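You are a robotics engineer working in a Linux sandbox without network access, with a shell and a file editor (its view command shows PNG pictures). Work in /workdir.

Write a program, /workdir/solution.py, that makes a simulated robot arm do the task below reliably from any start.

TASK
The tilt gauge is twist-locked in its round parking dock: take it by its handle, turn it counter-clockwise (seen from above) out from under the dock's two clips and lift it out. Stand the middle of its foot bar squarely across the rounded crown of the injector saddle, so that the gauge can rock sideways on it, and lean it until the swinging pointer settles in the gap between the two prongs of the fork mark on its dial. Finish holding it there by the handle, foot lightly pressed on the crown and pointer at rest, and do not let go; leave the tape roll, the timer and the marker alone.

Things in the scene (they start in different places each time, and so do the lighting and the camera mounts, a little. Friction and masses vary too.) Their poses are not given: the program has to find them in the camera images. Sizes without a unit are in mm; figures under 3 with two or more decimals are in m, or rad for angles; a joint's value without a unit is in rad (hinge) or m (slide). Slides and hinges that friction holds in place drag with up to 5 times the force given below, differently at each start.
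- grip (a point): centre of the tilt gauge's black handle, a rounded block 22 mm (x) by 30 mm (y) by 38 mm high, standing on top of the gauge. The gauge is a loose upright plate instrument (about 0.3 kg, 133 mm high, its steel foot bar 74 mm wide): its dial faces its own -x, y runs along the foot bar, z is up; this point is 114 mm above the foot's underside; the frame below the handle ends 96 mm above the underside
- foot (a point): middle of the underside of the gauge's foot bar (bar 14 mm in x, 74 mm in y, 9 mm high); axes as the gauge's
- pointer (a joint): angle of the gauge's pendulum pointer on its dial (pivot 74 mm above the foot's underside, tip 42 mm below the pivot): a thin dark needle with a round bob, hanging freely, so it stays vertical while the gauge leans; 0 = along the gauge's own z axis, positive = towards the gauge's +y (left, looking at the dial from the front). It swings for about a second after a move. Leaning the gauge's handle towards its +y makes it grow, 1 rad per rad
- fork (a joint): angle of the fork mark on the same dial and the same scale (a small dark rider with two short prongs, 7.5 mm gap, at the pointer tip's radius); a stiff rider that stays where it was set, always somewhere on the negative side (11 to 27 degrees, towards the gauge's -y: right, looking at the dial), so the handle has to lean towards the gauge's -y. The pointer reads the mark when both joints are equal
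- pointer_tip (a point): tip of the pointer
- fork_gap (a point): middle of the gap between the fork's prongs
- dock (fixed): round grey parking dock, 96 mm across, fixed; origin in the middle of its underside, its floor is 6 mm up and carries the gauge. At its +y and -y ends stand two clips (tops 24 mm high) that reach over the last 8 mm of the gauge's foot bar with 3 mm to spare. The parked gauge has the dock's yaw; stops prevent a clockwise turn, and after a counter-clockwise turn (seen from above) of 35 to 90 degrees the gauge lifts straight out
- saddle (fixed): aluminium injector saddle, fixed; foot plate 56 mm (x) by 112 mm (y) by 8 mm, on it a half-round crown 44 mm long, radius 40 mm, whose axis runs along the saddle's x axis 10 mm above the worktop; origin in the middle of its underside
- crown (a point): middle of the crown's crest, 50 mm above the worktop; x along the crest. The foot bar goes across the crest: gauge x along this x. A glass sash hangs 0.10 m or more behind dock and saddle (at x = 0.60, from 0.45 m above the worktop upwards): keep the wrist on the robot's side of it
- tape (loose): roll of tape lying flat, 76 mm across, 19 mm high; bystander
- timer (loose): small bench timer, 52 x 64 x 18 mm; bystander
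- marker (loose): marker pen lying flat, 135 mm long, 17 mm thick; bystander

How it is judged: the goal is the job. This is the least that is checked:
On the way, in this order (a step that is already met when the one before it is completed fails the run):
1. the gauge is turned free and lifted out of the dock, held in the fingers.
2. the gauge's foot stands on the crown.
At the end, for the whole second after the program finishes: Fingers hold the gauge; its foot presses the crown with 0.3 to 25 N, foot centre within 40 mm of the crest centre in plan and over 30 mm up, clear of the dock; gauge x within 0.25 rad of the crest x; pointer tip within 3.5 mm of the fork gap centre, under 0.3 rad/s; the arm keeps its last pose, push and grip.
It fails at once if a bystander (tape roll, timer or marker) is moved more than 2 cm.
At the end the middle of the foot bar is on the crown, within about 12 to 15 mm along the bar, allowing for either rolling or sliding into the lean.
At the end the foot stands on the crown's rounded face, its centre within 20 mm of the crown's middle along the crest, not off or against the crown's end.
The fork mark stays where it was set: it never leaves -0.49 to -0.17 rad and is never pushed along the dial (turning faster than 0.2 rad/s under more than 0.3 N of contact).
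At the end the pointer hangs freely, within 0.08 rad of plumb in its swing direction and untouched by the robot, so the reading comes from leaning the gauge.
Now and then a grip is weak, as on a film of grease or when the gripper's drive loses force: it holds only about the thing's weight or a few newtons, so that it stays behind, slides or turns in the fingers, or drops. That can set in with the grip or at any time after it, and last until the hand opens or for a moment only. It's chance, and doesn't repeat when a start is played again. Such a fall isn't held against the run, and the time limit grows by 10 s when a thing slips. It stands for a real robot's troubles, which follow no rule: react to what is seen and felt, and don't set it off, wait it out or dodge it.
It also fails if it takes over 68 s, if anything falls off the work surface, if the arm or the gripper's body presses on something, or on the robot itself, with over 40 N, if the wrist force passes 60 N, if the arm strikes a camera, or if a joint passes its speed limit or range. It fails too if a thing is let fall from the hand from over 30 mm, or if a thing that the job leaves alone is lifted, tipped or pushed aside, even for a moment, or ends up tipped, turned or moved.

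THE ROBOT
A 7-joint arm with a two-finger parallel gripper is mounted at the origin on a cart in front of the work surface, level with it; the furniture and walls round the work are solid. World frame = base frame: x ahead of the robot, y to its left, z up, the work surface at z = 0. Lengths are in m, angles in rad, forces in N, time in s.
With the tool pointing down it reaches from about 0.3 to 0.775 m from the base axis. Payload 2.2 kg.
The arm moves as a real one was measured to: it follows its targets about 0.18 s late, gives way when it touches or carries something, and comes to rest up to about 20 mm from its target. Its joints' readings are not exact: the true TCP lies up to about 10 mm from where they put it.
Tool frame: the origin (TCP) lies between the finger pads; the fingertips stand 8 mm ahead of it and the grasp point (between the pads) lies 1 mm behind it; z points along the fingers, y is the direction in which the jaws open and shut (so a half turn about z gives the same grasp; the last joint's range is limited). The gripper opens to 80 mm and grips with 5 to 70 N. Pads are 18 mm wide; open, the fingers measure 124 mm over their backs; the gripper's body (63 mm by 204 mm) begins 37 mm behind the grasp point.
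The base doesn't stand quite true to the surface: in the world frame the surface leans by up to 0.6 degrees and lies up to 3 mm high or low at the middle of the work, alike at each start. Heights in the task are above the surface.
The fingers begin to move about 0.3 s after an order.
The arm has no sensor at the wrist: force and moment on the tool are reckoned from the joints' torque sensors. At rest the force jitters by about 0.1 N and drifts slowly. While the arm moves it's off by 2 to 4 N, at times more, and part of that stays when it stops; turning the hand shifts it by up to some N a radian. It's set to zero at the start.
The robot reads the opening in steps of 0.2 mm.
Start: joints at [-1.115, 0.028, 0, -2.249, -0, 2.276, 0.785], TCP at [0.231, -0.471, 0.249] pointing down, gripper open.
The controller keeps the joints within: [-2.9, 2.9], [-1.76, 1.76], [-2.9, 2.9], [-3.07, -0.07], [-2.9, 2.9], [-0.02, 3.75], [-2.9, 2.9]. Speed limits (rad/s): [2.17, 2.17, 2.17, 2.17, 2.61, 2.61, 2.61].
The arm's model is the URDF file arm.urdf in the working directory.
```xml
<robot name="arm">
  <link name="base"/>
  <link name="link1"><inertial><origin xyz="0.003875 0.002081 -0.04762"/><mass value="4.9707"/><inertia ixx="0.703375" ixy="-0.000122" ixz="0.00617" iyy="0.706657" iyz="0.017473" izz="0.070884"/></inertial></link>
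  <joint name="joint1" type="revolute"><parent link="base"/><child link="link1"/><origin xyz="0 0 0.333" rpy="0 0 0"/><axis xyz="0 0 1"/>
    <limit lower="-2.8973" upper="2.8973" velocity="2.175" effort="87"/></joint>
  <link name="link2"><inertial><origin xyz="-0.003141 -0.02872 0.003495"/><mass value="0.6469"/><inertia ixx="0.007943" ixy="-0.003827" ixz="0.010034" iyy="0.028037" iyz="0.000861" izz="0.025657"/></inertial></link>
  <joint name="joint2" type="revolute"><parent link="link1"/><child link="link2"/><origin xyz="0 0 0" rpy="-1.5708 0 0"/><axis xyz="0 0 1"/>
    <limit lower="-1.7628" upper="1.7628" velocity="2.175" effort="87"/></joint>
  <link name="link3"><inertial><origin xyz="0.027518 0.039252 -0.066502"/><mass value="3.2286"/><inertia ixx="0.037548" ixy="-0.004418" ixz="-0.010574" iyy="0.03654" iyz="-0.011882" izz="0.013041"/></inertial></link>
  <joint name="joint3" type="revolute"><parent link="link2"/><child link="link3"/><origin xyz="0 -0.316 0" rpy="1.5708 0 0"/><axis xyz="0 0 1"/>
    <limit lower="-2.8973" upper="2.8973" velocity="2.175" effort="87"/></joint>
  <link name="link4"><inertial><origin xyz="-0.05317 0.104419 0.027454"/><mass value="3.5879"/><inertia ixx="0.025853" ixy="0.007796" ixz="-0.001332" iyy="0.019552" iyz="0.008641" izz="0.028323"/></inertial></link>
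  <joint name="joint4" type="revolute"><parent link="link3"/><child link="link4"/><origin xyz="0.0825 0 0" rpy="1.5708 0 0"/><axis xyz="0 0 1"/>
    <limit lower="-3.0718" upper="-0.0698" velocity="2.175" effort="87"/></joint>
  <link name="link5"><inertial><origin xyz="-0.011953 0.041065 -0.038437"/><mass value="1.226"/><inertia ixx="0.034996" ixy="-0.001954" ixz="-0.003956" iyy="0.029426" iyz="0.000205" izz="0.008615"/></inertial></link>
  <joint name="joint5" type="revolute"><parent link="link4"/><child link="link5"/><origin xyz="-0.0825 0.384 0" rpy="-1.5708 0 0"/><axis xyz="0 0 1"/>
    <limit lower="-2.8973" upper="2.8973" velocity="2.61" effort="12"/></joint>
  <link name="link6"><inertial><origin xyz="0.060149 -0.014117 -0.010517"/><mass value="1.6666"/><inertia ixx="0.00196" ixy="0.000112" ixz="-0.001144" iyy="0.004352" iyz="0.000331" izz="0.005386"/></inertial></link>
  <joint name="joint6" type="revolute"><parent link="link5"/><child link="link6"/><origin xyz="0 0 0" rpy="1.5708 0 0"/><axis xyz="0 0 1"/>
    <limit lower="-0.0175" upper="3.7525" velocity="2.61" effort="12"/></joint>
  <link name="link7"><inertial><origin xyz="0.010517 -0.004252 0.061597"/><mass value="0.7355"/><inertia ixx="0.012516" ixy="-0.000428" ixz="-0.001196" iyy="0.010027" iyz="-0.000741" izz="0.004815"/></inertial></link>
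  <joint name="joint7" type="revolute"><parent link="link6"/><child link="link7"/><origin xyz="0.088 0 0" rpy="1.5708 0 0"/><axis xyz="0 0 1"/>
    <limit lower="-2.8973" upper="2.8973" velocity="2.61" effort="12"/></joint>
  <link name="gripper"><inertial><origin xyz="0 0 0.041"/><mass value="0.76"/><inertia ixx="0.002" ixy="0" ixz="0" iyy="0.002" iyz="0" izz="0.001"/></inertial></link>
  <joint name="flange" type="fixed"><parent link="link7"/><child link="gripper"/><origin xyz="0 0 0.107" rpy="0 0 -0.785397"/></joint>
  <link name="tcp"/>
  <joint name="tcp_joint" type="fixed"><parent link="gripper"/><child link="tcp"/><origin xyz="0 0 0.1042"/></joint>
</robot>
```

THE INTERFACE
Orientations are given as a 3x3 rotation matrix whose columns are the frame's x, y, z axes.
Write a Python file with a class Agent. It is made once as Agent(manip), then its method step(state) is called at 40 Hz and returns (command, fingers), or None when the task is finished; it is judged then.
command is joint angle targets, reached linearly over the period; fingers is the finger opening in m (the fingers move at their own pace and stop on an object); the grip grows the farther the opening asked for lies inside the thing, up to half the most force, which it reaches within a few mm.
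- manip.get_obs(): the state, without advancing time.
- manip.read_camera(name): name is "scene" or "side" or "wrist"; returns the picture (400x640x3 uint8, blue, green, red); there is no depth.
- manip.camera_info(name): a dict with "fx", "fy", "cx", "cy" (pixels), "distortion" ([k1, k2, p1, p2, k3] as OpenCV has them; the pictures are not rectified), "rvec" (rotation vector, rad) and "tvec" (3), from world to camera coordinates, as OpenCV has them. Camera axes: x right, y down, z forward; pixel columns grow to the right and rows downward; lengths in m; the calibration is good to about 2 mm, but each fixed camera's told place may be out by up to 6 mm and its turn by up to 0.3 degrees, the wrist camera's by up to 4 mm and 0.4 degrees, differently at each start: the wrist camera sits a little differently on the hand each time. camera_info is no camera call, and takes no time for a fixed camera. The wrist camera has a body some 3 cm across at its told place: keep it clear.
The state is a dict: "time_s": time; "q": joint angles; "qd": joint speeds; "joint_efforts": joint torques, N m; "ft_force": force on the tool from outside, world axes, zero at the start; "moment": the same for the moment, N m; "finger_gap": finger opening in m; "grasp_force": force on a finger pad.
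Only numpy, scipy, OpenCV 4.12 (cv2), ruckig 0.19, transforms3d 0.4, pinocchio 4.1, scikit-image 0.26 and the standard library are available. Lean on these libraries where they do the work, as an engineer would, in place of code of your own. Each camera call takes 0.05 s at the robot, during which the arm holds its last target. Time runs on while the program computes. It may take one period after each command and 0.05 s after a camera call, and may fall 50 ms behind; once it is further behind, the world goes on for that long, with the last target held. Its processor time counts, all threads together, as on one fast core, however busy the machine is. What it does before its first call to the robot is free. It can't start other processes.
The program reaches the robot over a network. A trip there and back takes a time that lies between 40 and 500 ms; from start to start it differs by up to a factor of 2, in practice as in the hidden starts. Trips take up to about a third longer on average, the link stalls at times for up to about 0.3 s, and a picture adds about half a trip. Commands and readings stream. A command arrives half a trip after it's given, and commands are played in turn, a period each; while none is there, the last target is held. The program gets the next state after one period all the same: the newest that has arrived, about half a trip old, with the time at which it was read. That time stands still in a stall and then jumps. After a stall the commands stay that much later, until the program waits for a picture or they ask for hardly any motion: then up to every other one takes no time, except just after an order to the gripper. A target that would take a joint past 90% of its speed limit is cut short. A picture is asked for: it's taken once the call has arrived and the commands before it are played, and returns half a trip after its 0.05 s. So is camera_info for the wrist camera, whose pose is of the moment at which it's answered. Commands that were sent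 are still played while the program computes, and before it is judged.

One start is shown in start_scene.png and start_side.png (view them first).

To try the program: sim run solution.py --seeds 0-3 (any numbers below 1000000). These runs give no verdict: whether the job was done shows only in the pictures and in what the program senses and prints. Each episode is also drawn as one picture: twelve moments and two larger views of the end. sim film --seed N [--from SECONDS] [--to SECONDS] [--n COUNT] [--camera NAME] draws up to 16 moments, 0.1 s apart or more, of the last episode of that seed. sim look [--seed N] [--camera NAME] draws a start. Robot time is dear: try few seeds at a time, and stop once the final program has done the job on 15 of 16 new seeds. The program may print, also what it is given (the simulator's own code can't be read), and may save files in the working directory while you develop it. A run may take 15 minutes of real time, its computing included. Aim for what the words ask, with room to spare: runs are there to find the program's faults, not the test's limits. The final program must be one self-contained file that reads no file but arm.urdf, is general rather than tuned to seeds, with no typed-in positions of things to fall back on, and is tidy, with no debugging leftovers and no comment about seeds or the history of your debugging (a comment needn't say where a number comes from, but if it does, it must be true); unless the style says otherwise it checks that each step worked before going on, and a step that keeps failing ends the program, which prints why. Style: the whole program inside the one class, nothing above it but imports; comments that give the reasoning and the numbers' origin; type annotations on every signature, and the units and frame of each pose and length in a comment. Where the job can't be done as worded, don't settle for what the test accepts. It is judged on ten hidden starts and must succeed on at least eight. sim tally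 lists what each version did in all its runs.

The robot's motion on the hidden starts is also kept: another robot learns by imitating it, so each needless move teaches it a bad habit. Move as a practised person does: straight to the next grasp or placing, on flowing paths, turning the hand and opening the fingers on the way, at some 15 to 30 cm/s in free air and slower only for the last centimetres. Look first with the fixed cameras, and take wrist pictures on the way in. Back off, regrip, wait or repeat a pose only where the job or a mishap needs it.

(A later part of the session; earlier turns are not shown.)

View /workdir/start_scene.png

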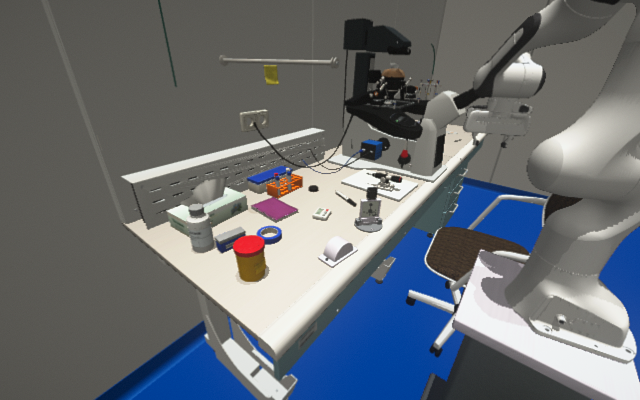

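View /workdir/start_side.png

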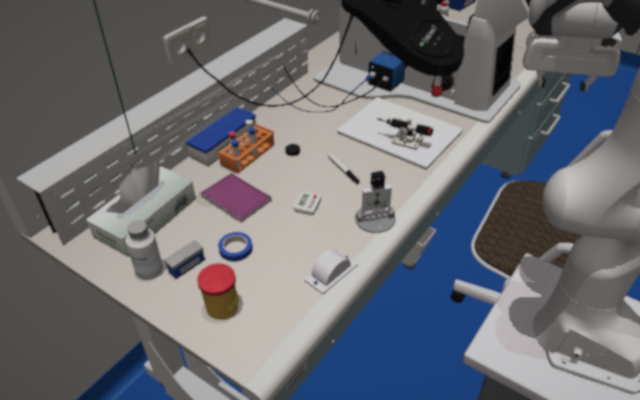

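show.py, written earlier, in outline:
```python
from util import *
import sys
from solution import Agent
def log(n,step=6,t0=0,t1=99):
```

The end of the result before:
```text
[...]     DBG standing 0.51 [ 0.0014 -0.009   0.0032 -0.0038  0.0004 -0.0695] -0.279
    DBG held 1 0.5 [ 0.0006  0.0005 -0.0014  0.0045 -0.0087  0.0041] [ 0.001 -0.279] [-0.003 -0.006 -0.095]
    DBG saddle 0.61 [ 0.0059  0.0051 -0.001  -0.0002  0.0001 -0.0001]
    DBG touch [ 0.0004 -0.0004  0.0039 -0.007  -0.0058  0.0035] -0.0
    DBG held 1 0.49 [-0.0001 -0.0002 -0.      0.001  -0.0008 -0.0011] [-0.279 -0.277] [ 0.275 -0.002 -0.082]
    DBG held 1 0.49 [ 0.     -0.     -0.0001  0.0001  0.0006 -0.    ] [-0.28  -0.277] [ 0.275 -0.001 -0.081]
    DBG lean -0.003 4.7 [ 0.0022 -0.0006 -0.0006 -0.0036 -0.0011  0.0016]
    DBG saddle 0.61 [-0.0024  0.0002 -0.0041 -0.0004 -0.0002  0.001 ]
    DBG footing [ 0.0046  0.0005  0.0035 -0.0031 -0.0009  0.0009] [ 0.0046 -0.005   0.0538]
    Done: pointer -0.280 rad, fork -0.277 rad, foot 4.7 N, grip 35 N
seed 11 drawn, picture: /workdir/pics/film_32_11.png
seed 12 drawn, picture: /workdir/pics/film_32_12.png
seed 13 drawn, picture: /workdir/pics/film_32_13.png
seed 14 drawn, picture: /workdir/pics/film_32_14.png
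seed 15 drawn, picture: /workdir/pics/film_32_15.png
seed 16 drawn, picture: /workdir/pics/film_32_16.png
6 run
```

```bash
cd /workdir; python -c "
from show import *
for n in (11,12,13,14,15,16):
  o=pickle.load(open(f'data/run{n}.pkl','rb'));L=o['log'];F=np.array([l[0]['ft_force'] for l in L]);t=np.array([l[0]['time_s'] for l in L]);P=np.array([fk(l[0]['q'])[:3,3] for l in L])*1e3
  k=[i for i,l in enumerate(L) if l[4][2]>2.9][0];g=[i for i,l in enumerate(L) if l[5]][0]
  dF=np.linalg.norm(F[6:]-F[:-6],axis=1);print(n,'grip',t[g],'lift',t[k],'peak',t[dF.argmax()+6],dF.max().round(1),[(P[k+np.argmax(P[k:,2]-P[k,2]>h)]-P[k]).round().tolist() for h in(8,18,30,45)])
log(16,3,6.3,9.3)
"
```

View /workdir/pics/film_32_11.png

```text
11 grip 6.9083 lift 8.3333 peak 6.9583 5.2 [[-3.0, 5.0, 9.0], [-4.0, 8.0, 22.0], [-4.0, 8.0, 35.0], [-3.0, 4.0, 50.0]]
12 grip 6.0917 lift 7.5083 peak 2.4333 10.7 [[0.0, 3.0, 9.0], [1.0, 4.0, 18.0], [1.0, 5.0, 30.0], [2.0, 8.0, 50.0]]
13 grip 6.2583 lift 7.7083 peak 13.425 5.3 [[-0.0, 5.0, 9.0], [-0.0, 7.0, 19.0], [-0.0, 8.0, 31.0], [-0.0, 11.0, 49.0]]
14 grip 6.5417 lift 7.9333 peak 11.8083 4.8 [[0.0, 2.0, 8.0], [0.0, 3.0, 23.0], [0.0, 3.0, 33.0], [1.0, 5.0, 47.0]]
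15 grip 7.2667 lift 8.875 peak 13.7583 15.7 [[1.0, -0.0, 8.0], [1.0, 0.0, 21.0], [1.0, -0.0, 34.0], [2.0, -3.0, 46.0]]
16 grip 6.6667 lift 8.0667 peak 2.7083 12.8 [[-0.0, 3.0, 9.0], [0.0, 4.0, 18.0], [0.0, 5.0, 31.0], [1.0, 9.0, 51.0]]
6.32 [ 487 -204  122] err [-1 -1  0 -5  0  1] trim [ 6 -2  4 -4 -5 -5] F [-1.4  3.9 -0.1] g 59.9 0.0 p 0.0 0
6.39 [ 488 -204  122] err [-1 -1  0 -5  1  1] trim [ 6 -2  4 -5 -5 -5] F [-1.4  3.7 -0.2] g 57.2 0.0 p 0.0 0
6.47 [ 488 -204  122] err [-1  0  0 -4  1  1] trim [ 6 -2  3 -6 -5 -4] F [-1.5  3.8 -0.3] g 50.9 0.0 p 0.0 0
6.54 [ 488 -204  122] err [-1  0 -1 -3  1  1] trim [ 5 -2  3 -6 -5 -4] F [-1.4  4.  -0.2] g 43.4 0.0 p 0.0 0
6.62 [ 488 -204  122] err [-1  0  0 -3  1  1] trim [ 5 -2  3 -6 -5 -4] F [-1.6  3.8 -0.4] g 35.9 0.0 p 0.0 0
6.69 [ 488 -204  122] err [-1  0  0 -2  2  1] trim [ 5 -2  3 -7 -5 -4] F [-1.4  3.7  0.6] g 29.8 35.0 p 0.0 1
6.77 [ 488 -204  122] err [-1  0  0 -2  2  3] trim [ 5 -2  3 -7 -5 -4] F [-1.4  4.   0.4] g 29.8 35.0 p 0.0 1
6.83 [ 488 -204  122] err [-1  0  0 -2  2 11] trim [ 5 -2  3 -7 -5 -4] F [-1.5  4.1  0.3] g 29.8 35.0 p 0.0 1
6.92 [ 488 -204  122] err [-1  0  0 -2  2 31] trim [ 5 -2  3 -7 -4 -4] F [-1.5  4.3  0.5] g 29.8 35.0 p 0.0 1
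6.99 [ 488 -204  122] err [-1  0  0 -1  2 67] trim [ 5 -2  3 -7 -4 -4] F [-1.3  4.1  0.5] g 29.8 35.0 p 0.0 1
7.07 [ 488 -205  122] err [ -1   0   0  -1   2 118] trim [ 5 -2  3 -8 -4 -3] F [-1.7  4.2  0.5] g 29.8 35.0 p 0.0 1
7.14 [ 488 -204  122] err [ -1   0   0  -1   2 184] trim [ 5 -2  3 -8 -4 -3] F [-1.7  4.1  0.7] g 29.8 35.0 p 0.0 1
7.22 [ 488 -205  122] err [ -1   0   0  -1   2 255] trim [ 5 -2  3 -8 -3 -4] F [-1.2  3.8  0.1] g 29.8 35.0 p 0.0 1
7.29 [ 488 -205  122] err [ -1   0   0   0   2 322] trim [ 5 -2  3 -8 -3 -4] F [-0.4  3.4 -0.1] g 29.8 35.0 p 0.0 1
7.37 [ 488 -205  122] err [ -1   0   0   1   2 378] trim [ 5 -2  3 -8 -3 -4] F [-0.6  2.9 -0.8] g 29.8 35.0 p 0.0 1
7.44 [ 488 -205  122] err [ -1   0   0   1   2 417] trim [ 5 -2  3 -7 -3 -4] F [-0.6  3.9 -0.3] g 29.8 35.0 p 0.0 1
7.52 [ 488 -205  122] err [ -1   0   0   1   2 436] trim [ 5 -2  3 -7 -2 -5] F [-1.3  3.4 -0.1] g 29.8 35.0 p 0.0 1
7.59 [ 488 -205  122] err [ -1   0   0   1   2 432] trim [ 5 -2  3 -7 -2 -5] F [-1.6  2.8  0.6] g 29.8 35.0 p 0.0 1
7.67 [ 488 -205  122] err [ -1   0  -1   1   2 405] trim [ 5 -2  3 -7 -2 -4] F [-1.5  2.9 -0.1] g 29.8 35.0 p 0.0 1
7.74 [ 488 -205  122] err [ -1   0  -1   1   1 359] trim [ 5 -2  3 -7 -2 -3] F [-1.6  2.9  0.5] g 29.8 35.0 p 0.0 1
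7.82 [ 488 -205  122] err [ -1   0  -1   2   1 298] trim [ 5 -2  3 -7 -2 -2] F [-1.3  2.1 -0.1] g 29.8 35.0 p 0.0 1
7.89 [ 488 -205  122] err [ -1   0  -1   2   1 230] trim [ 5 -2  3 -6 -2 -3] F [-0.5  2.7  0.6] g 29.8 35.0 p 0.0 1
7.97 [ 488 -205  122] err [ -1   0  -1   2   0 164] trim [ 5 -2  3 -6 -2 -3] F [-0.9  2.5  0.4] g 29.8 35.0 p 0.0 1
8.03 [ 488 -205  122] err [ -1   0  -1   2   0 114] trim [ 5 -2  3 -6 -2 -3] F [-0.9  2.5  0.8] g 29.8 35.0 p 0.0 1
8.12 [ 488 -205  122] err [-1  0  0  2  0 66] trim [ 5 -2  3 -6 -2 -3] F [-1.2  2.4 -0. ] g 29.8 35.0 p 3000.0 0
8.19 [ 488 -205  122] err [-1  0  1  2  0 39] trim [ 5 -2  3 -5 -2 -3] F [-1.4  2.5  0.1] g 29.8 35.0 p 3000.0 0
8.27 [ 488 -205  122] err [-1  0  4  2  0 24] trim [ 5 -2  3 -5 -2 -2] F [-1.3  2.6  0.4] g 29.8 35.0 p 3000.0 0
8.34 [ 488 -205  122] err [-2  0  9  2  0 16] trim [ 5 -2  3 -5 -2  0] F [-2.   2.8 -0.6] g 29.8 35.0 p 3000.0 0
8.42 [ 488 -205  122] err [-2  0 18  2  0 12] trim [ 4 -2  3 -5 -2  1] F [-2.1  2.8 -1.3] g 29.8 35.0 p 3000.0 0
8.49 [ 488 -205  122] err [-2  0 30  2  0  9] trim [ 4 -2  3 -4 -2  3] F [-2.6  2.6 -2.6] g 29.8 35.0 p 3000.0 0
8.56 [ 488 -205  122] err [-2  0 45  2 -1  7] trim [ 4 -2  3 -4 -2  4] F [-2.3  2.5 -3.9] g 29.8 35.0 p 3000.0 0
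8.64 [ 488 -203  124] err [-1  7 57  0 -5  0] trim [ 4 -2  3 -4 -2  4] F [-3.3  2.6 -4.5] g 29.8 35.0 p 3000.0 0
8.72 [ 488 -202  129] err [ -1  22  60  -4  -7 -10] trim [ 4 -2  3 -4 -3  5] F [-2.7  2.4 -4.5] g 29.8 35.0 p 3000.0 0
8.79 [ 488 -201  137] err [ -2  39  57  -9  -6 -21] trim [ 4 -3  3 -5 -4  5] F [-1.9  3.  -4.8] g 29.8 35.0 p 3000.0 0
8.87 [ 488 -200  148] err [ -2  57  49 -14  -5 -31] trim [ 3 -3  3 -7 -5  5] F [-1.7  2.2 -3.8] g 29.8 35.0 p 3000.0 0
8.94 [ 489 -199  162] err [ -2  74  36 -16  -3 -34] trim [ 3 -4  3 -9 -5  5] F [-2.1  0.9 -3.7] g 29.8 35.0 p 3000.0 0
9.02 [ 490 -194  177] err [ -4  88  23 -15   2 -42] trim [  3  -4   3 -11  -5   6] F [-2.5  0.3 -2. ] g 29.8 35.0 p 3000.0 0
9.09 [ 492 -182  188] err [ -5  95  13 -13   6 -47] trim [  2  -4   4 -13  -5   6] F [-1.5  0.4 -2.7] g 29.8 35.0 p 3000.0 0
9.17 [ 493 -165  195] err [ -6  96   7  -9   8 -50] trim [  2  -4   3 -14  -4   6] F [-1.6  1.1 -1.3] g 29.8 35.0 p 3000.0 0
9.23 [ 492 -148  199] err [ -6  97   4  -5   7 -55] trim [  1  -4   3 -15  -3   6] F [-2.2  2.6 -2.6] g 29.8 35.0 p 3000.0 0
```

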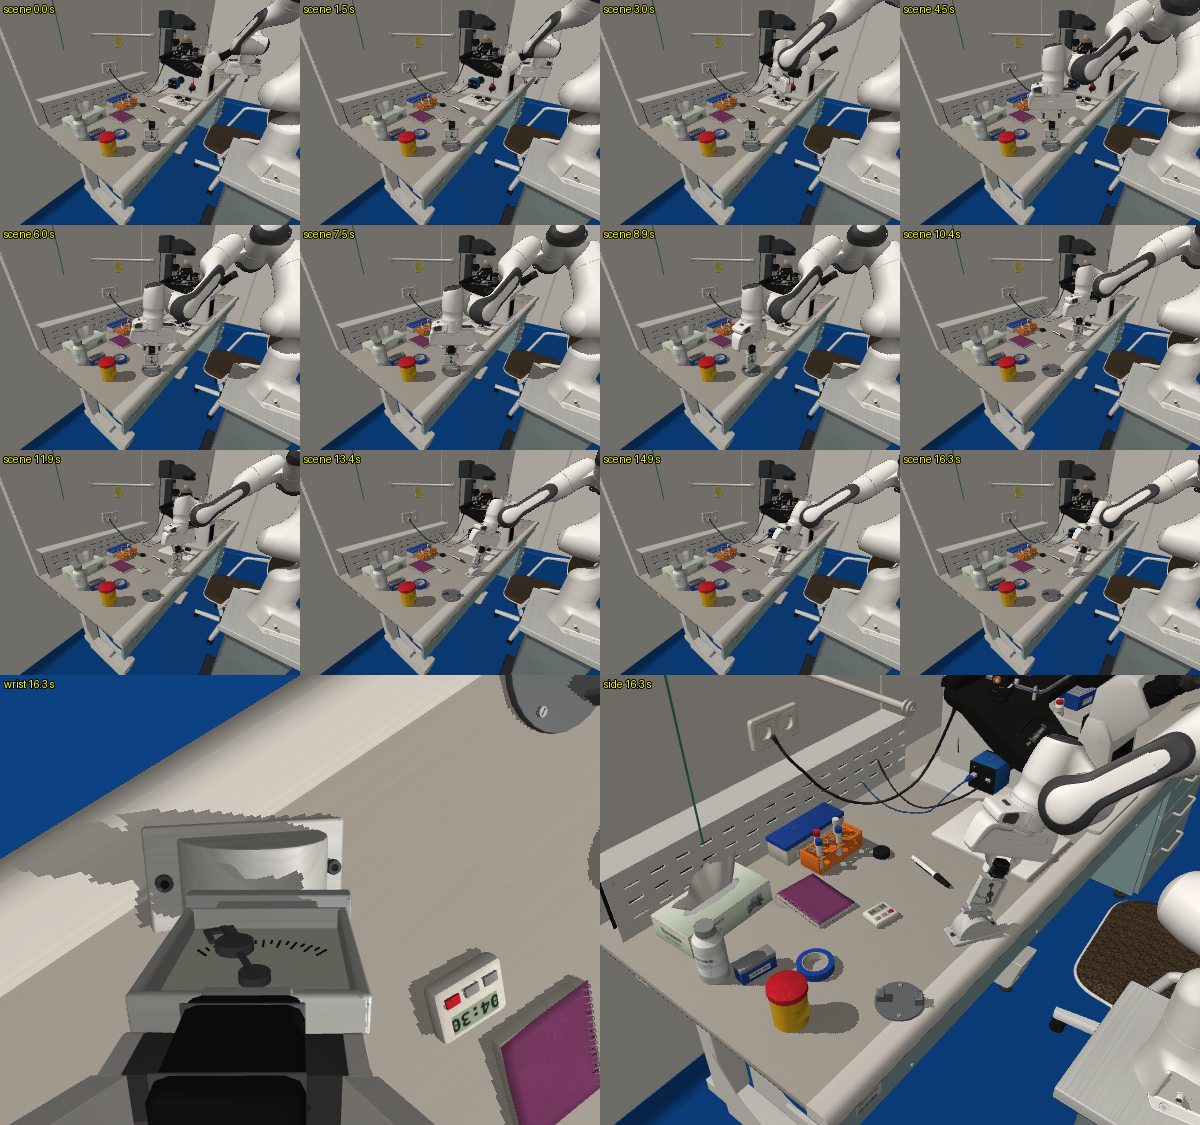

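```bash
cd /workdir; python -c "
from show import *
from scipy.optimize import least_squares
log(16,2,2.1,3.3);print();log(16,3,11.8,14.6);print();log(15,3,12.6,16)
o=pickle.load(open('data/run16.pkl','rb'))
for l in o['log'][::2]:
  s=l[0]
  if 2.1<s['time_s']<3.2: print(s['time_s'],s['q'][:3].round(2),(s['joint_efforts']-pin.computeGeneralizedGravity(M,D,s['q'])).round(1),np.linalg.svd(pin.computeFrameJacobian(M,D,s['q'],F,pin.LOCAL_WORLD_ALIGNED))[1][-1].round(3))
d=pickle.load(open('data/s2.pkl','rb'))
cv2.imwrite('m.png',np.hstack([cv2.resize(d[n][0][0:200,290:540],None,fx=3.5,fy=3.5) for n in ('scene','side')]))
"
```

View /workdir/m.png

```text
2.13 [ 316 -410  206] err [ 48  43  -4  -2   1 647] trim [ 0 -3  3  1  3  8] F [1.9 0.3 0.8] g 59.9 0.0 p 0.0 0
2.18 [ 324 -404  204] err [ 46  44  -4  -2   1 646] trim [ 0 -3  4  1  3  9] F [1.5 0.4 0.2] g 59.9 0.0 p 0.0 0
2.24 [ 332 -397  203] err [ 44  44  -3  -3   0 632] trim [ 0 -4  4  1  3 11] F [ 1.6  0.5 -0.5] g 59.9 0.0 p 0.0 0
2.29 [ 339 -391  202] err [ 43  45  -3  -3   0 632] trim [ 0 -4  4  0  3 13] F [ 1.2  0.5 -0.4] g 59.9 0.0 p 0.0 0
2.34 [ 345 -385  202] err [ 43  46  -4  -3  -1 633] trim [ 0 -4  4  0  3 15] F [1.8 1.2 0.1] g 59.9 0.0 p 0.0 0
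2.38 [ 350 -380  201] err [ 43  48  -4  -2  -1 647] trim [-1 -4  4  0  3 15] F [ 1.5  1.1 -0.1] g 59.9 0.0 p 0.0 0
2.44 [ 357 -373  201] err [ 42  48  -4  -2  -1 633] trim [-1 -4  4  0  3 14] F [0.2 1.6 0.1] g 59.9 0.0 p 0.0 0
2.49 [ 363 -367  201] err [ 41  49  -5  -1  -2 632] trim [-1 -5  5  0  3 13] F [ 1.   1.8 -0. ] g 59.9 0.0 p 0.0 0
2.54 [ 369 -360  200] err [ 41  51  -5   0  -2 631] trim [-1 -5  5 -1  3 12] F [ 1.1  1.7 -0.8] g 59.9 0.0 p 0.0 0
2.59 [ 374 -354  200] err [ 40  52  -6   0  -3 630] trim [-1 -5  5 -1  3 10] F [ 0.   1.7 -0.5] g 59.9 0.0 p 0.0 0
2.64 [ 380 -347  199] err [ 40  53  -6   1  -4 629] trim [-1 -5  5 -1  3  9] F [ 1.8  1.2 -0.3] g 59.9 0.0 p 0.0 0
2.69 [ 385 -340  199] err [ 39  54  -6   2  -4 628] trim [-1 -5  5 -1  2  8] F [ 2.1  1.7 -0.8] g 59.9 0.0 p 0.0 0
2.74 [ 384 -336  197] err [ 45  57  -5   6 -15 649] trim [-1 -5  5 -1  2  9] F [-11.5   0.1   1.5] g 59.9 0.0 p 0.0 0
2.79 [ 383 -331  194] err [ 50  60  -3   9 -21 654] trim [-1 -5  5 -1  0  8] F [-1.3  0.9 -2.2] g 59.9 0.0 p 0.0 0
2.84 [ 388 -325  193] err [ 50  62  -3  11 -18 648] trim [ 0 -5  5  0 -2  6] F [-0.1  0.8 -0.7] g 59.9 0.0 p 0.0 0
2.89 [ 394 -317  192] err [ 48  62  -3  10 -18 647] trim [ 0 -5  5  0 -3  6] F [-7.2  6.4 -1. ] g 59.9 0.0 p 0.0 0
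2.94 [ 398 -309  190] err [ 49  61  -1  11 -21 653] trim [ 1 -5  6  0 -5  4] F [-5.3  5.2  0.1] g 59.9 0.0 p 0.0 0
2.99 [ 403 -300  189] err [ 48  61  -1  13 -23 655] trim [ 1 -5  6  0 -7  2] F [-3.8  5.3 -0.8] g 59.9 0.0 p 0.0 0
3.04 [ 409 -292  188] err [ 46  60  -1  16 -22 652] trim [ 1 -5  6  1 -9  1] F [1.8 3.2 0.4] g 59.9 0.0 p 0.0 0
3.09 [ 415 -283  188] err [ 43  59  -1  18 -19 646] trim [  2  -5   7   2 -11   2] F [1.4 2.9 0.6] g 59.9 0.0 p 0.0 0
3.13 [ 421 -275  188] err [ 41  59  -2  21 -17 650] trim [  2  -6   7   3 -13   0] F [ 0.8  3.5 -0.2] g 59.9 0.0 p 0.0 0
3.19 [ 427 -265  188] err [ 37  55  -2  25 -15 618] trim [  3  -6   7   4 -15   0] F [ 0.2  2.4 -0.2] g 59.9 0.0 p 0.0 0
3.24 [ 432 -256  187] err [ 34  52  -3  29 -15 593] trim [  3  -6   8   6 -16  -1] F [ 0.   3.4 -0.5] g 59.9 0.0 p 0.0 0
3.29 [ 437 -248  188] err [ 32  49  -3  33 -15 559] trim [  3  -6   8   8 -18  -1] F [-0.1  3.6 -0.4] g 59.9 0.0 p 0.0 0

11.85 [490 155 183] err [  4   4 -15   4   6   5] trim [  6   0   6  -8 -14  -1] F [-2.5  2.4 -3. ] g 29.8 35.0 p 3000.0 0
11.93 [491 156 180] err [  2   3 -15   4   5   4] trim [  6   0   6  -7 -14   0] F [-2.4  3.1 -3.2] g 29.8 35.0 p 3000.0 0
12.00 [492 157 177] err [  1   2 -13   5   4   2] trim [  6   1   6  -7 -13   0] F [-2.6  3.1 -3.1] g 29.8 35.0 p 3000.0 0
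12.07 [493 158 174] err [  1   1 -11   6   4   0] trim [  6   1   6  -6 -13   0] F [-3.2  3.  -2.4] g 29.8 35.0 p 3000.0 0
12.15 [493 158 171] err [ 0  1 -8  7  4 -2] trim [  6   1   6  -6 -12   0] F [-3.1  3.2 -3. ] g 29.8 35.0 p 3000.0 0
12.22 [493 158 169] err [ 0  1 -5  8  4 -3] trim [  6   1   6  -5 -12  -1] F [-3.2  3.4 -2.5] g 29.8 35.0 p 3000.0 0
12.30 [494 158 167] err [ 0  1 -4  8  5 -4] trim [  6   1   6  -4 -11  -1] F [-3.5  3.2 -0.9] g 29.8 35.0 p 3000.0 1
12.38 [494 159 167] err [-1  0  0  7  6 -3] trim [  6   1   6  -3 -11  -1] F [-3.6  3.2 -0.5] g 29.8 35.0 p 480.0 1
12.45 [494 159 167] err [-1  0  0 11  6 -3] trim [  6   1   6  -2 -10  -2] F [-3.7  3.4 -0.2] g 29.8 35.0 p 1706.2 1
12.53 [495 159 167] err [-1 -1  0 19  6 -3] trim [ 6  1  6 -1 -9 -2] F [-3.6  3.4 -0.2] g 29.8 35.0 p 2825.7 1
12.60 [495 159 167] err [-2 -3  0 32  5 -2] trim [ 6  1  6 -1 -8 -3] F [-3.6  3.5 -1.1] g 29.8 35.0 p 3399.1 1
12.68 [495 159 167] err [-2 -4  0 48  2 -1] trim [ 6  1  6  0 -8 -3] F [-3.4  3.2 -2.6] g 29.8 35.0 p 3693.4 1
12.74 [495 159 167] err [-2 -7  0 67 -1  0] trim [ 6  1  6  1 -7 -3] F [-3.2  3.1 -0.8] g 29.8 35.0 p 3845.8 1
12.82 [495 158 167] err [-2 -9 -1 86 -3  2] trim [ 6  1  6  1 -7 -3] F [-3.1  2.9 -0.2] g 29.8 35.0 p 3926.8 1
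12.90 [495 158 167] err [ -3 -11  -1 101  -5   4] trim [ 6  1  6  1 -6 -2] F [-3.3  3.3  1.5] g 29.8 35.0 p 3973.1 1
12.97 [495 157 167] err [ -3 -12  -1 112  -7   4] trim [ 6  1  6  1 -6 -2] F [-3.2  3.1  2.4] g 29.8 35.0 p 4003.6 1
13.05 [496 155 167] err [ -4 -13  -1 119  -9   5] trim [ 6  1  6  1 -5 -1] F [-3.5  2.7  2.5] g 29.8 35.0 p 4027.9 1
13.12 [496 153 167] err [ -4 -14  -1 125 -11   5] trim [ 6  1  6  1 -5 -1] F [-3.3  2.4  3. ] g 29.8 35.0 p 4050.7 1
13.20 [496 150 166] err [ -4 -13  -2 122 -12   5] trim [ 6  1  6  1 -5  0] F [-3.3  2.4  4. ] g 29.8 35.0 p 4073.9 1
13.28 [496 147 166] err [ -4 -13  -2 118 -12   5] trim [ 6  1  6  1 -6  1] F [-2.8  1.9  3.9] g 29.8 35.0 p 4097.6 1
13.35 [495 144 166] err [ -4 -12  -2 110 -13   5] trim [ 6  1  6  1 -6  1] F [-2.6  2.3  2.8] g 29.8 35.0 p 4121.1 1
13.43 [495 141 165] err [ -4 -11  -2  99 -12   4] trim [ 6  1  6  0 -6  2] F [-1.3  2.3  1.9] g 29.8 35.0 p 4143.1 1
13.50 [494 138 165] err [ -3  -9  -1  85 -10   3] trim [ 6  1  6  0 -7  2] F [-0.5  2.2  1.4] g 29.8 35.0 p 4162.3 1
13.57 [494 136 164] err [-3 -7 -1 68 -7  3] trim [ 6  1  6  0 -7  3] F [-0.8  1.8  2.2] g 29.8 35.0 p 4177.2 1
13.65 [494 133 164] err [-3 -5 -1 48 -5  3] trim [ 6  1  6  0 -7  3] F [-1.1  1.8  2.1] g 29.8 35.0 p 4184.2 1
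13.72 [494 132 163] err [-3 -3  0 31 -3  2] trim [ 6  1  6  0 -7  3] F [-1.5  1.3  1.8] g 29.8 35.0 p 4184.2 1
13.80 [493 130 163] err [-2 -2  0 18 -2  2] trim [ 6  1  6  0 -7  4] F [-1.8  1.7  1.7] g 29.8 35.0 p 4184.2 1
13.88 [493 129 163] err [-2 -1  0 10  0  2] trim [ 6  1  6  0 -7  4] F [-2.   1.9  1.5] g 29.8 35.0 p 4184.2 1
13.94 [493 129 163] err [-2  0  0  6  1  1] trim [ 6  1  6  0 -7  4] F [-1.9  1.5  1.8] g 29.8 35.0 p 4184.2 1
14.03 [493 129 163] err [-2  0  0  4  1  1] trim [ 6  1  6  1 -7  4] F [-1.9  1.3  2.1] g 29.8 35.0 p 4184.2 1
14.10 [493 129 163] err [-2  0  0  4  1  1] trim [ 6  1  6  1 -7  4] F [-1.8  1.3  2. ] g 29.8 35.0 p 4184.2 1
14.18 [493 129 163] err [-2  0  0  4  1  0] trim [ 6  1  6  2 -7  4] F [-1.7  1.4  1.9] g 29.8 35.0 p 4184.2 1
14.25 [493 129 163] err [-2  0  0  4  1  0] trim [ 6  1  6  2 -7  4] F [-1.7  1.2  2. ] g 29.8 35.0 p 4184.2 1
14.32 [493 129 163] err [-2  0  1  4  1  0] trim [ 6  1  6  3 -6  4] F [-1.7  1.1  2.1] g 29.8 35.0 p 4184.2 1

12.66 [ 480 -183  193] err [ 0 -1 -2  1  4 -2] trim [  4  -3   5 -12 -10  -1] F [-0.7 -2.6 -1.1] g 29.8 34.9 p 3000.0 0
12.73 [ 480 -183  193] err [ 0 -2 -3  1  5 -3] trim [  4  -3   4 -12  -9  -1] F [-0.7 -2.8 -1.2] g 29.8 34.9 p 3000.0 0
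12.81 [ 479 -183  193] err [ 1 -2 -4  1  6 -5] trim [  4  -3   4 -12  -9  -1] F [-0.7 -2.7 -1.3] g 29.8 34.9 p 3000.0 0
12.88 [ 479 -183  193] err [ 2 -3 -6  1  8 -8] trim [  4  -4   4 -12  -9  -2] F [-0.8 -2.8 -1.2] g 29.8 34.9 p 3000.0 0
12.95 [ 479 -184  192] err [  2  -4  -9   2  10 -11] trim [  4  -4   4 -12  -9  -2] F [-0.8 -2.6 -1. ] g 29.8 34.9 p 3000.0 0
13.03 [ 479 -184  192] err [  3  -5 -11   2  12 -13] trim [  4  -4   4 -12  -8  -2] F [-0.6 -2.4 -0.9] g 29.8 34.9 p 3000.0 0
13.11 [ 480 -185  190] err [  4  -6 -14   2  13 -15] trim [  4  -4   4 -12  -8  -2] F [-0.6 -2.7 -0.8] g 29.8 34.9 p 3000.0 0
13.18 [ 480 -186  188] err [  4  -6 -15   3  12 -16] trim [  4  -3   4 -12  -8  -2] F [-0.2 -2.5 -0.6] g 29.8 34.9 p 3000.0 0
13.26 [ 480 -188  186] err [  4  -4 -17   4   8 -15] trim [  4  -3   4 -11  -9  -2] F [-0.5 -2.9 -1.3] g 29.8 34.9 p 3000.0 0
13.32 [ 480 -189  183] err [  4  -3 -17   5   4 -13] trim [  4  -3   4 -11  -9  -2] F [-0.7 -3.4 -1.7] g 29.8 34.9 p 3000.0 0
13.40 [ 481 -191  180] err [  3  -1 -16   5   2  -9] trim [  5  -3   4 -10 -10  -2] F [-1.2 -2.8 -1.6] g 29.8 34.9 p 3000.0 0
13.48 [ 482 -192  176] err [  2   0 -14   5   2  -6] trim [  5  -3   4 -10 -10  -3] F [-0.2 -2.  -1.7] g 29.8 34.9 p 3000.0 0
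13.56 [ 483 -193  172] err [  2   1 -11   6   2  -4] trim [  5  -3   4  -9 -10  -3] F [-0.6 -2.  -1.8] g 29.8 34.9 p 3000.0 0
13.63 [ 483 -193  169] err [ 2  1 -8  7  2 -3] trim [ 5 -3  4 -8 -9 -4] F [-1.5 -2.1 -1.7] g 29.8 34.9 p 3000.0 0
13.71 [ 483 -193  166] err [ 1  1 -5  8  1 -2] trim [ 5 -3  4 -7 -9 -4] F [-1.7 -2.6 -2.3] g 29.8 34.9 p 3000.0 0
13.78 [ 484 -193  164] err [ 1  1  0  9  2 -2] trim [ 5 -3  4 -6 -9 -4] F [-2.3 -2.5  0.3] g 29.8 34.9 p 480.0 1
13.86 [ 484 -193  164] err [ 0  1  0 13  2 -1] trim [ 5 -3  4 -5 -9 -4] F [-1.7 -2.5  0.2] g 29.8 34.9 p 1706.3 1
13.93 [ 485 -194  164] err [-1  0  0 21 -1 -1] trim [ 5 -3  4 -4 -8 -4] F [-2.  -2.4  0.7] g 29.8 34.9 p 2825.7 1
14.01 [ 485 -194  164] err [-2 -1  0 34 -6 -1] trim [ 5 -3  4 -3 -8 -4] F [-1.1 -2.2 -1.8] g 29.8 34.9 p 3399.1 1
14.07 [ 485 -194  164] err [ -3  -3   0  48 -13   0] trim [ 5 -3  4 -2 -7 -4] F [-1.6 -2.6 -1.5] g 29.8 34.9 p 3693.5 1
14.14 [ 485 -194  164] err [ -3  -5   0  65 -21   2] trim [ 5 -3  4 -1 -7 -4] F [-1.5 -2.9  0.4] g 29.8 34.9 p 3845.8 1
14.23 [ 485 -194  164] err [ -4  -7   0  79 -28   5] trim [ 5 -3  4 -1 -7 -4] F [-1.9 -2.8  2.1] g 29.8 34.9 p 3926.8 1
14.31 [ 485 -195  164] err [ -5  -8   0  90 -33   6] trim [ 5 -3  4  0 -6 -3] F [-2.2 -3.1  2.6] g 29.8 34.9 p 3972.8 1
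14.38 [ 484 -196  164] err [ -5  -9   0  98 -38   7] trim [ 5 -3  4  0 -6 -2] F [-1.7 -2.6  2.9] g 29.8 34.9 p 4002.3 1
14.45 [ 484 -199  164] err [ -6  -9  -1 100 -41   7] trim [ 5 -3  4  0 -6 -2] F [-1.6 -1.8  3.2] g 29.8 34.9 p 4024.8 1
14.53 [ 483 -201  164] err [ -6  -9  -1  98 -42   7] trim [ 5 -3  4  1 -6 -1] F [-1.7 -1.7  3.2] g 29.8 34.9 p 4044.3 1
14.59 [ 482 -203  163] err [ -6  -8   0  95 -42   7] trim [ 5 -3  4  1 -7  0] F [-1.7 -1.3  3.4] g 29.8 34.9 p 4062.4 1
14.68 [ 481 -206  163] err [ -5  -7   0  82 -36   6] trim [ 5 -3  4  1 -7  1] F [-1.8 -2.   3.4] g 29.8 34.9 p 4078.8 1
14.76 [ 480 -208  163] err [ -4  -5   0  69 -31   6] trim [ 5 -3  4  1 -8  2] F [-1.7 -2.5  3.1] g 29.8 34.9 p 4092.8 1
14.83 [ 479 -210  162] err [ -3  -4   0  54 -24   5] trim [ 5 -3  4  2 -8  2] F [-0.9 -2.5  3.4] g 29.8 34.9 p 4103.4 1
14.90 [ 478 -212  162] err [ -3  -2   1  38 -17   5] trim [ 5 -3  4  2 -8  3] F [-1.9 -2.9  3.1] g 29.8 34.9 p 4105.9 1
14.98 [ 477 -214  161] err [ -2   0   1  22 -10   4] trim [ 5 -3  4  3 -9  3] F [-1.6 -3.3  3. ] g 29.8 34.9 p 4105.9 1
15.05 [ 477 -215  161] err [-1  1  1 12 -6  3] trim [ 5 -3  4  3 -9  4] F [-1.8 -3.4  3.3] g 29.8 34.9 p 4105.9 1
15.12 [ 476 -216  161] err [-1  2  1  5 -3  3] trim [ 5 -3  4  3 -9  4] F [-1.7 -3.2  3.2] g 29.8 34.9 p 4105.9 1
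15.20 [ 476 -216  161] err [-1  2  2  2 -1  2] trim [ 5 -3  4  4 -9  4] F [-1.9 -3.3  3.1] g 29.8 34.9 p 4105.9 1
15.28 [ 476 -216  161] err [-1  2  2  1 -1  1] trim [ 5 -3  4  4 -9  5] F [-2.  -3.5  3. ] g 29.8 34.9 p 4105.9 1
15.36 [ 476 -216  161] err [-1  2  2  1  0  1] trim [ 5 -3  4  4 -9  5] F [-1.9 -3.5  3.1] g 29.8 34.9 p 4105.9 1
15.43 [ 476 -216  161] err [-1  2  2  1  0  0] trim [  5  -3   4   4 -10   5] F [-1.9 -3.7  3.1] g 29.8 34.9 p 4105.9 1
15.51 [ 476 -216  161] err [-1  2  2  1  0  0] trim [  5  -3   4   4 -10   5] F [-2.  -3.6  3.3] g 29.8 34.9 p 4105.9 1
15.57 [ 476 -216  161] err [-1  2  2  1  0  0] trim [  5  -3   4   4 -10   5] F [-2.  -3.7  3.2] g 29.8 34.9 p 4105.9 1
2.1333 [-1.13  0.08  0.21] [-1.8  0.3  0.2 -0.4 -1.   0.1 -0.5] 0.209
2.1833 [-1.14  0.09  0.24] [-1.8 -0.2  0.4  0.  -1.1  0.2 -0.6] 0.207
2.2417 [-1.15  0.09  0.28] [-1.7 -0.5  0.3  0.3 -1.1  0.4 -0.5] 0.203
2.2917 [-1.17  0.09  0.31] [-1.6 -0.4  0.5  0.3 -1.   0.4 -0.5] 0.199
2.3417 [-1.19  0.09  0.35] [-1.9 -0.2  0.   0.1 -1.2  0.6 -0.6] 0.194
2.3833 [-1.21  0.09  0.39] [-1.9 -0.1  0.1  0.3 -1.3  0.6 -0.6] 0.19
2.4417 [-1.25  0.09  0.44] [-1.5 -0.   0.7  0.6 -1.3  0.8 -0.7] 0.182
2.4917 [-1.28  0.1   0.49] [-1.8  0.   0.2  0.5 -1.4  0.8 -0.6] 0.174
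2.5417 [-1.31  0.1   0.54] [-1.7 -0.5  0.2  0.8 -1.4  0.7 -0.6] 0.166
2.5917 [-1.35  0.1   0.59] [-1.2 -0.3  0.7  0.9 -1.3  1.  -0.7] 0.157
2.6417 [-1.39  0.11  0.65] [-2.   0.1 -0.1  0.  -1.1  0.4 -0.5] 0.147
2.6917 [-1.43  0.11  0.7 ] [-2.3 -0.3 -0.5  0.4 -1.3  0.5 -0.4] 0.138
2.7417 [-1.47  0.11  0.75] [ 2.6  0.1  4.7  3.1 -1.5  1.4 -1.4] 0.129
2.7917 [-1.52  0.11  0.81] [ 2.1 -0.3  3.5  2.8 -1.3  1.2 -0.3] 0.12
2.8417 [-1.56  0.12  0.86] [ 1.   0.1  2.1  1.3 -1.3  0.5 -0.2] 0.111
2.8917 [-1.59  0.13  0.92] [-0.9 -1.2  0.4  3.5 -1.6  1.4 -0.4] 0.103
2.9417 [-1.62  0.14  0.97] [-0.7 -0.3  0.8  3.5 -1.5  1.  -0.4] 0.095
2.9917 [-1.65  0.15  1.01] [-1.5 -0.5  0.   3.8 -1.5  0.8 -0.3] 0.089
3.0417 [-1.68  0.16  1.06] [-2.3 -0.2 -0.8  2.6 -1.3 -0.1 -0.1] 0.083
3.0917 [-1.7   0.18  1.1 ] [-2.6  0.3 -1.1  2.5 -1.3 -0.7 -0.2] 0.079
3.1333 [-1.72  0.19  1.14] [-2.7  0.3 -1.2  3.2 -1.4 -0.4 -0.2] 0.076
3.1917 [-1.74  0.21  1.18] [-2.2  0.9 -0.6  3.4 -1.3 -0.4 -0.3] 0.073
```

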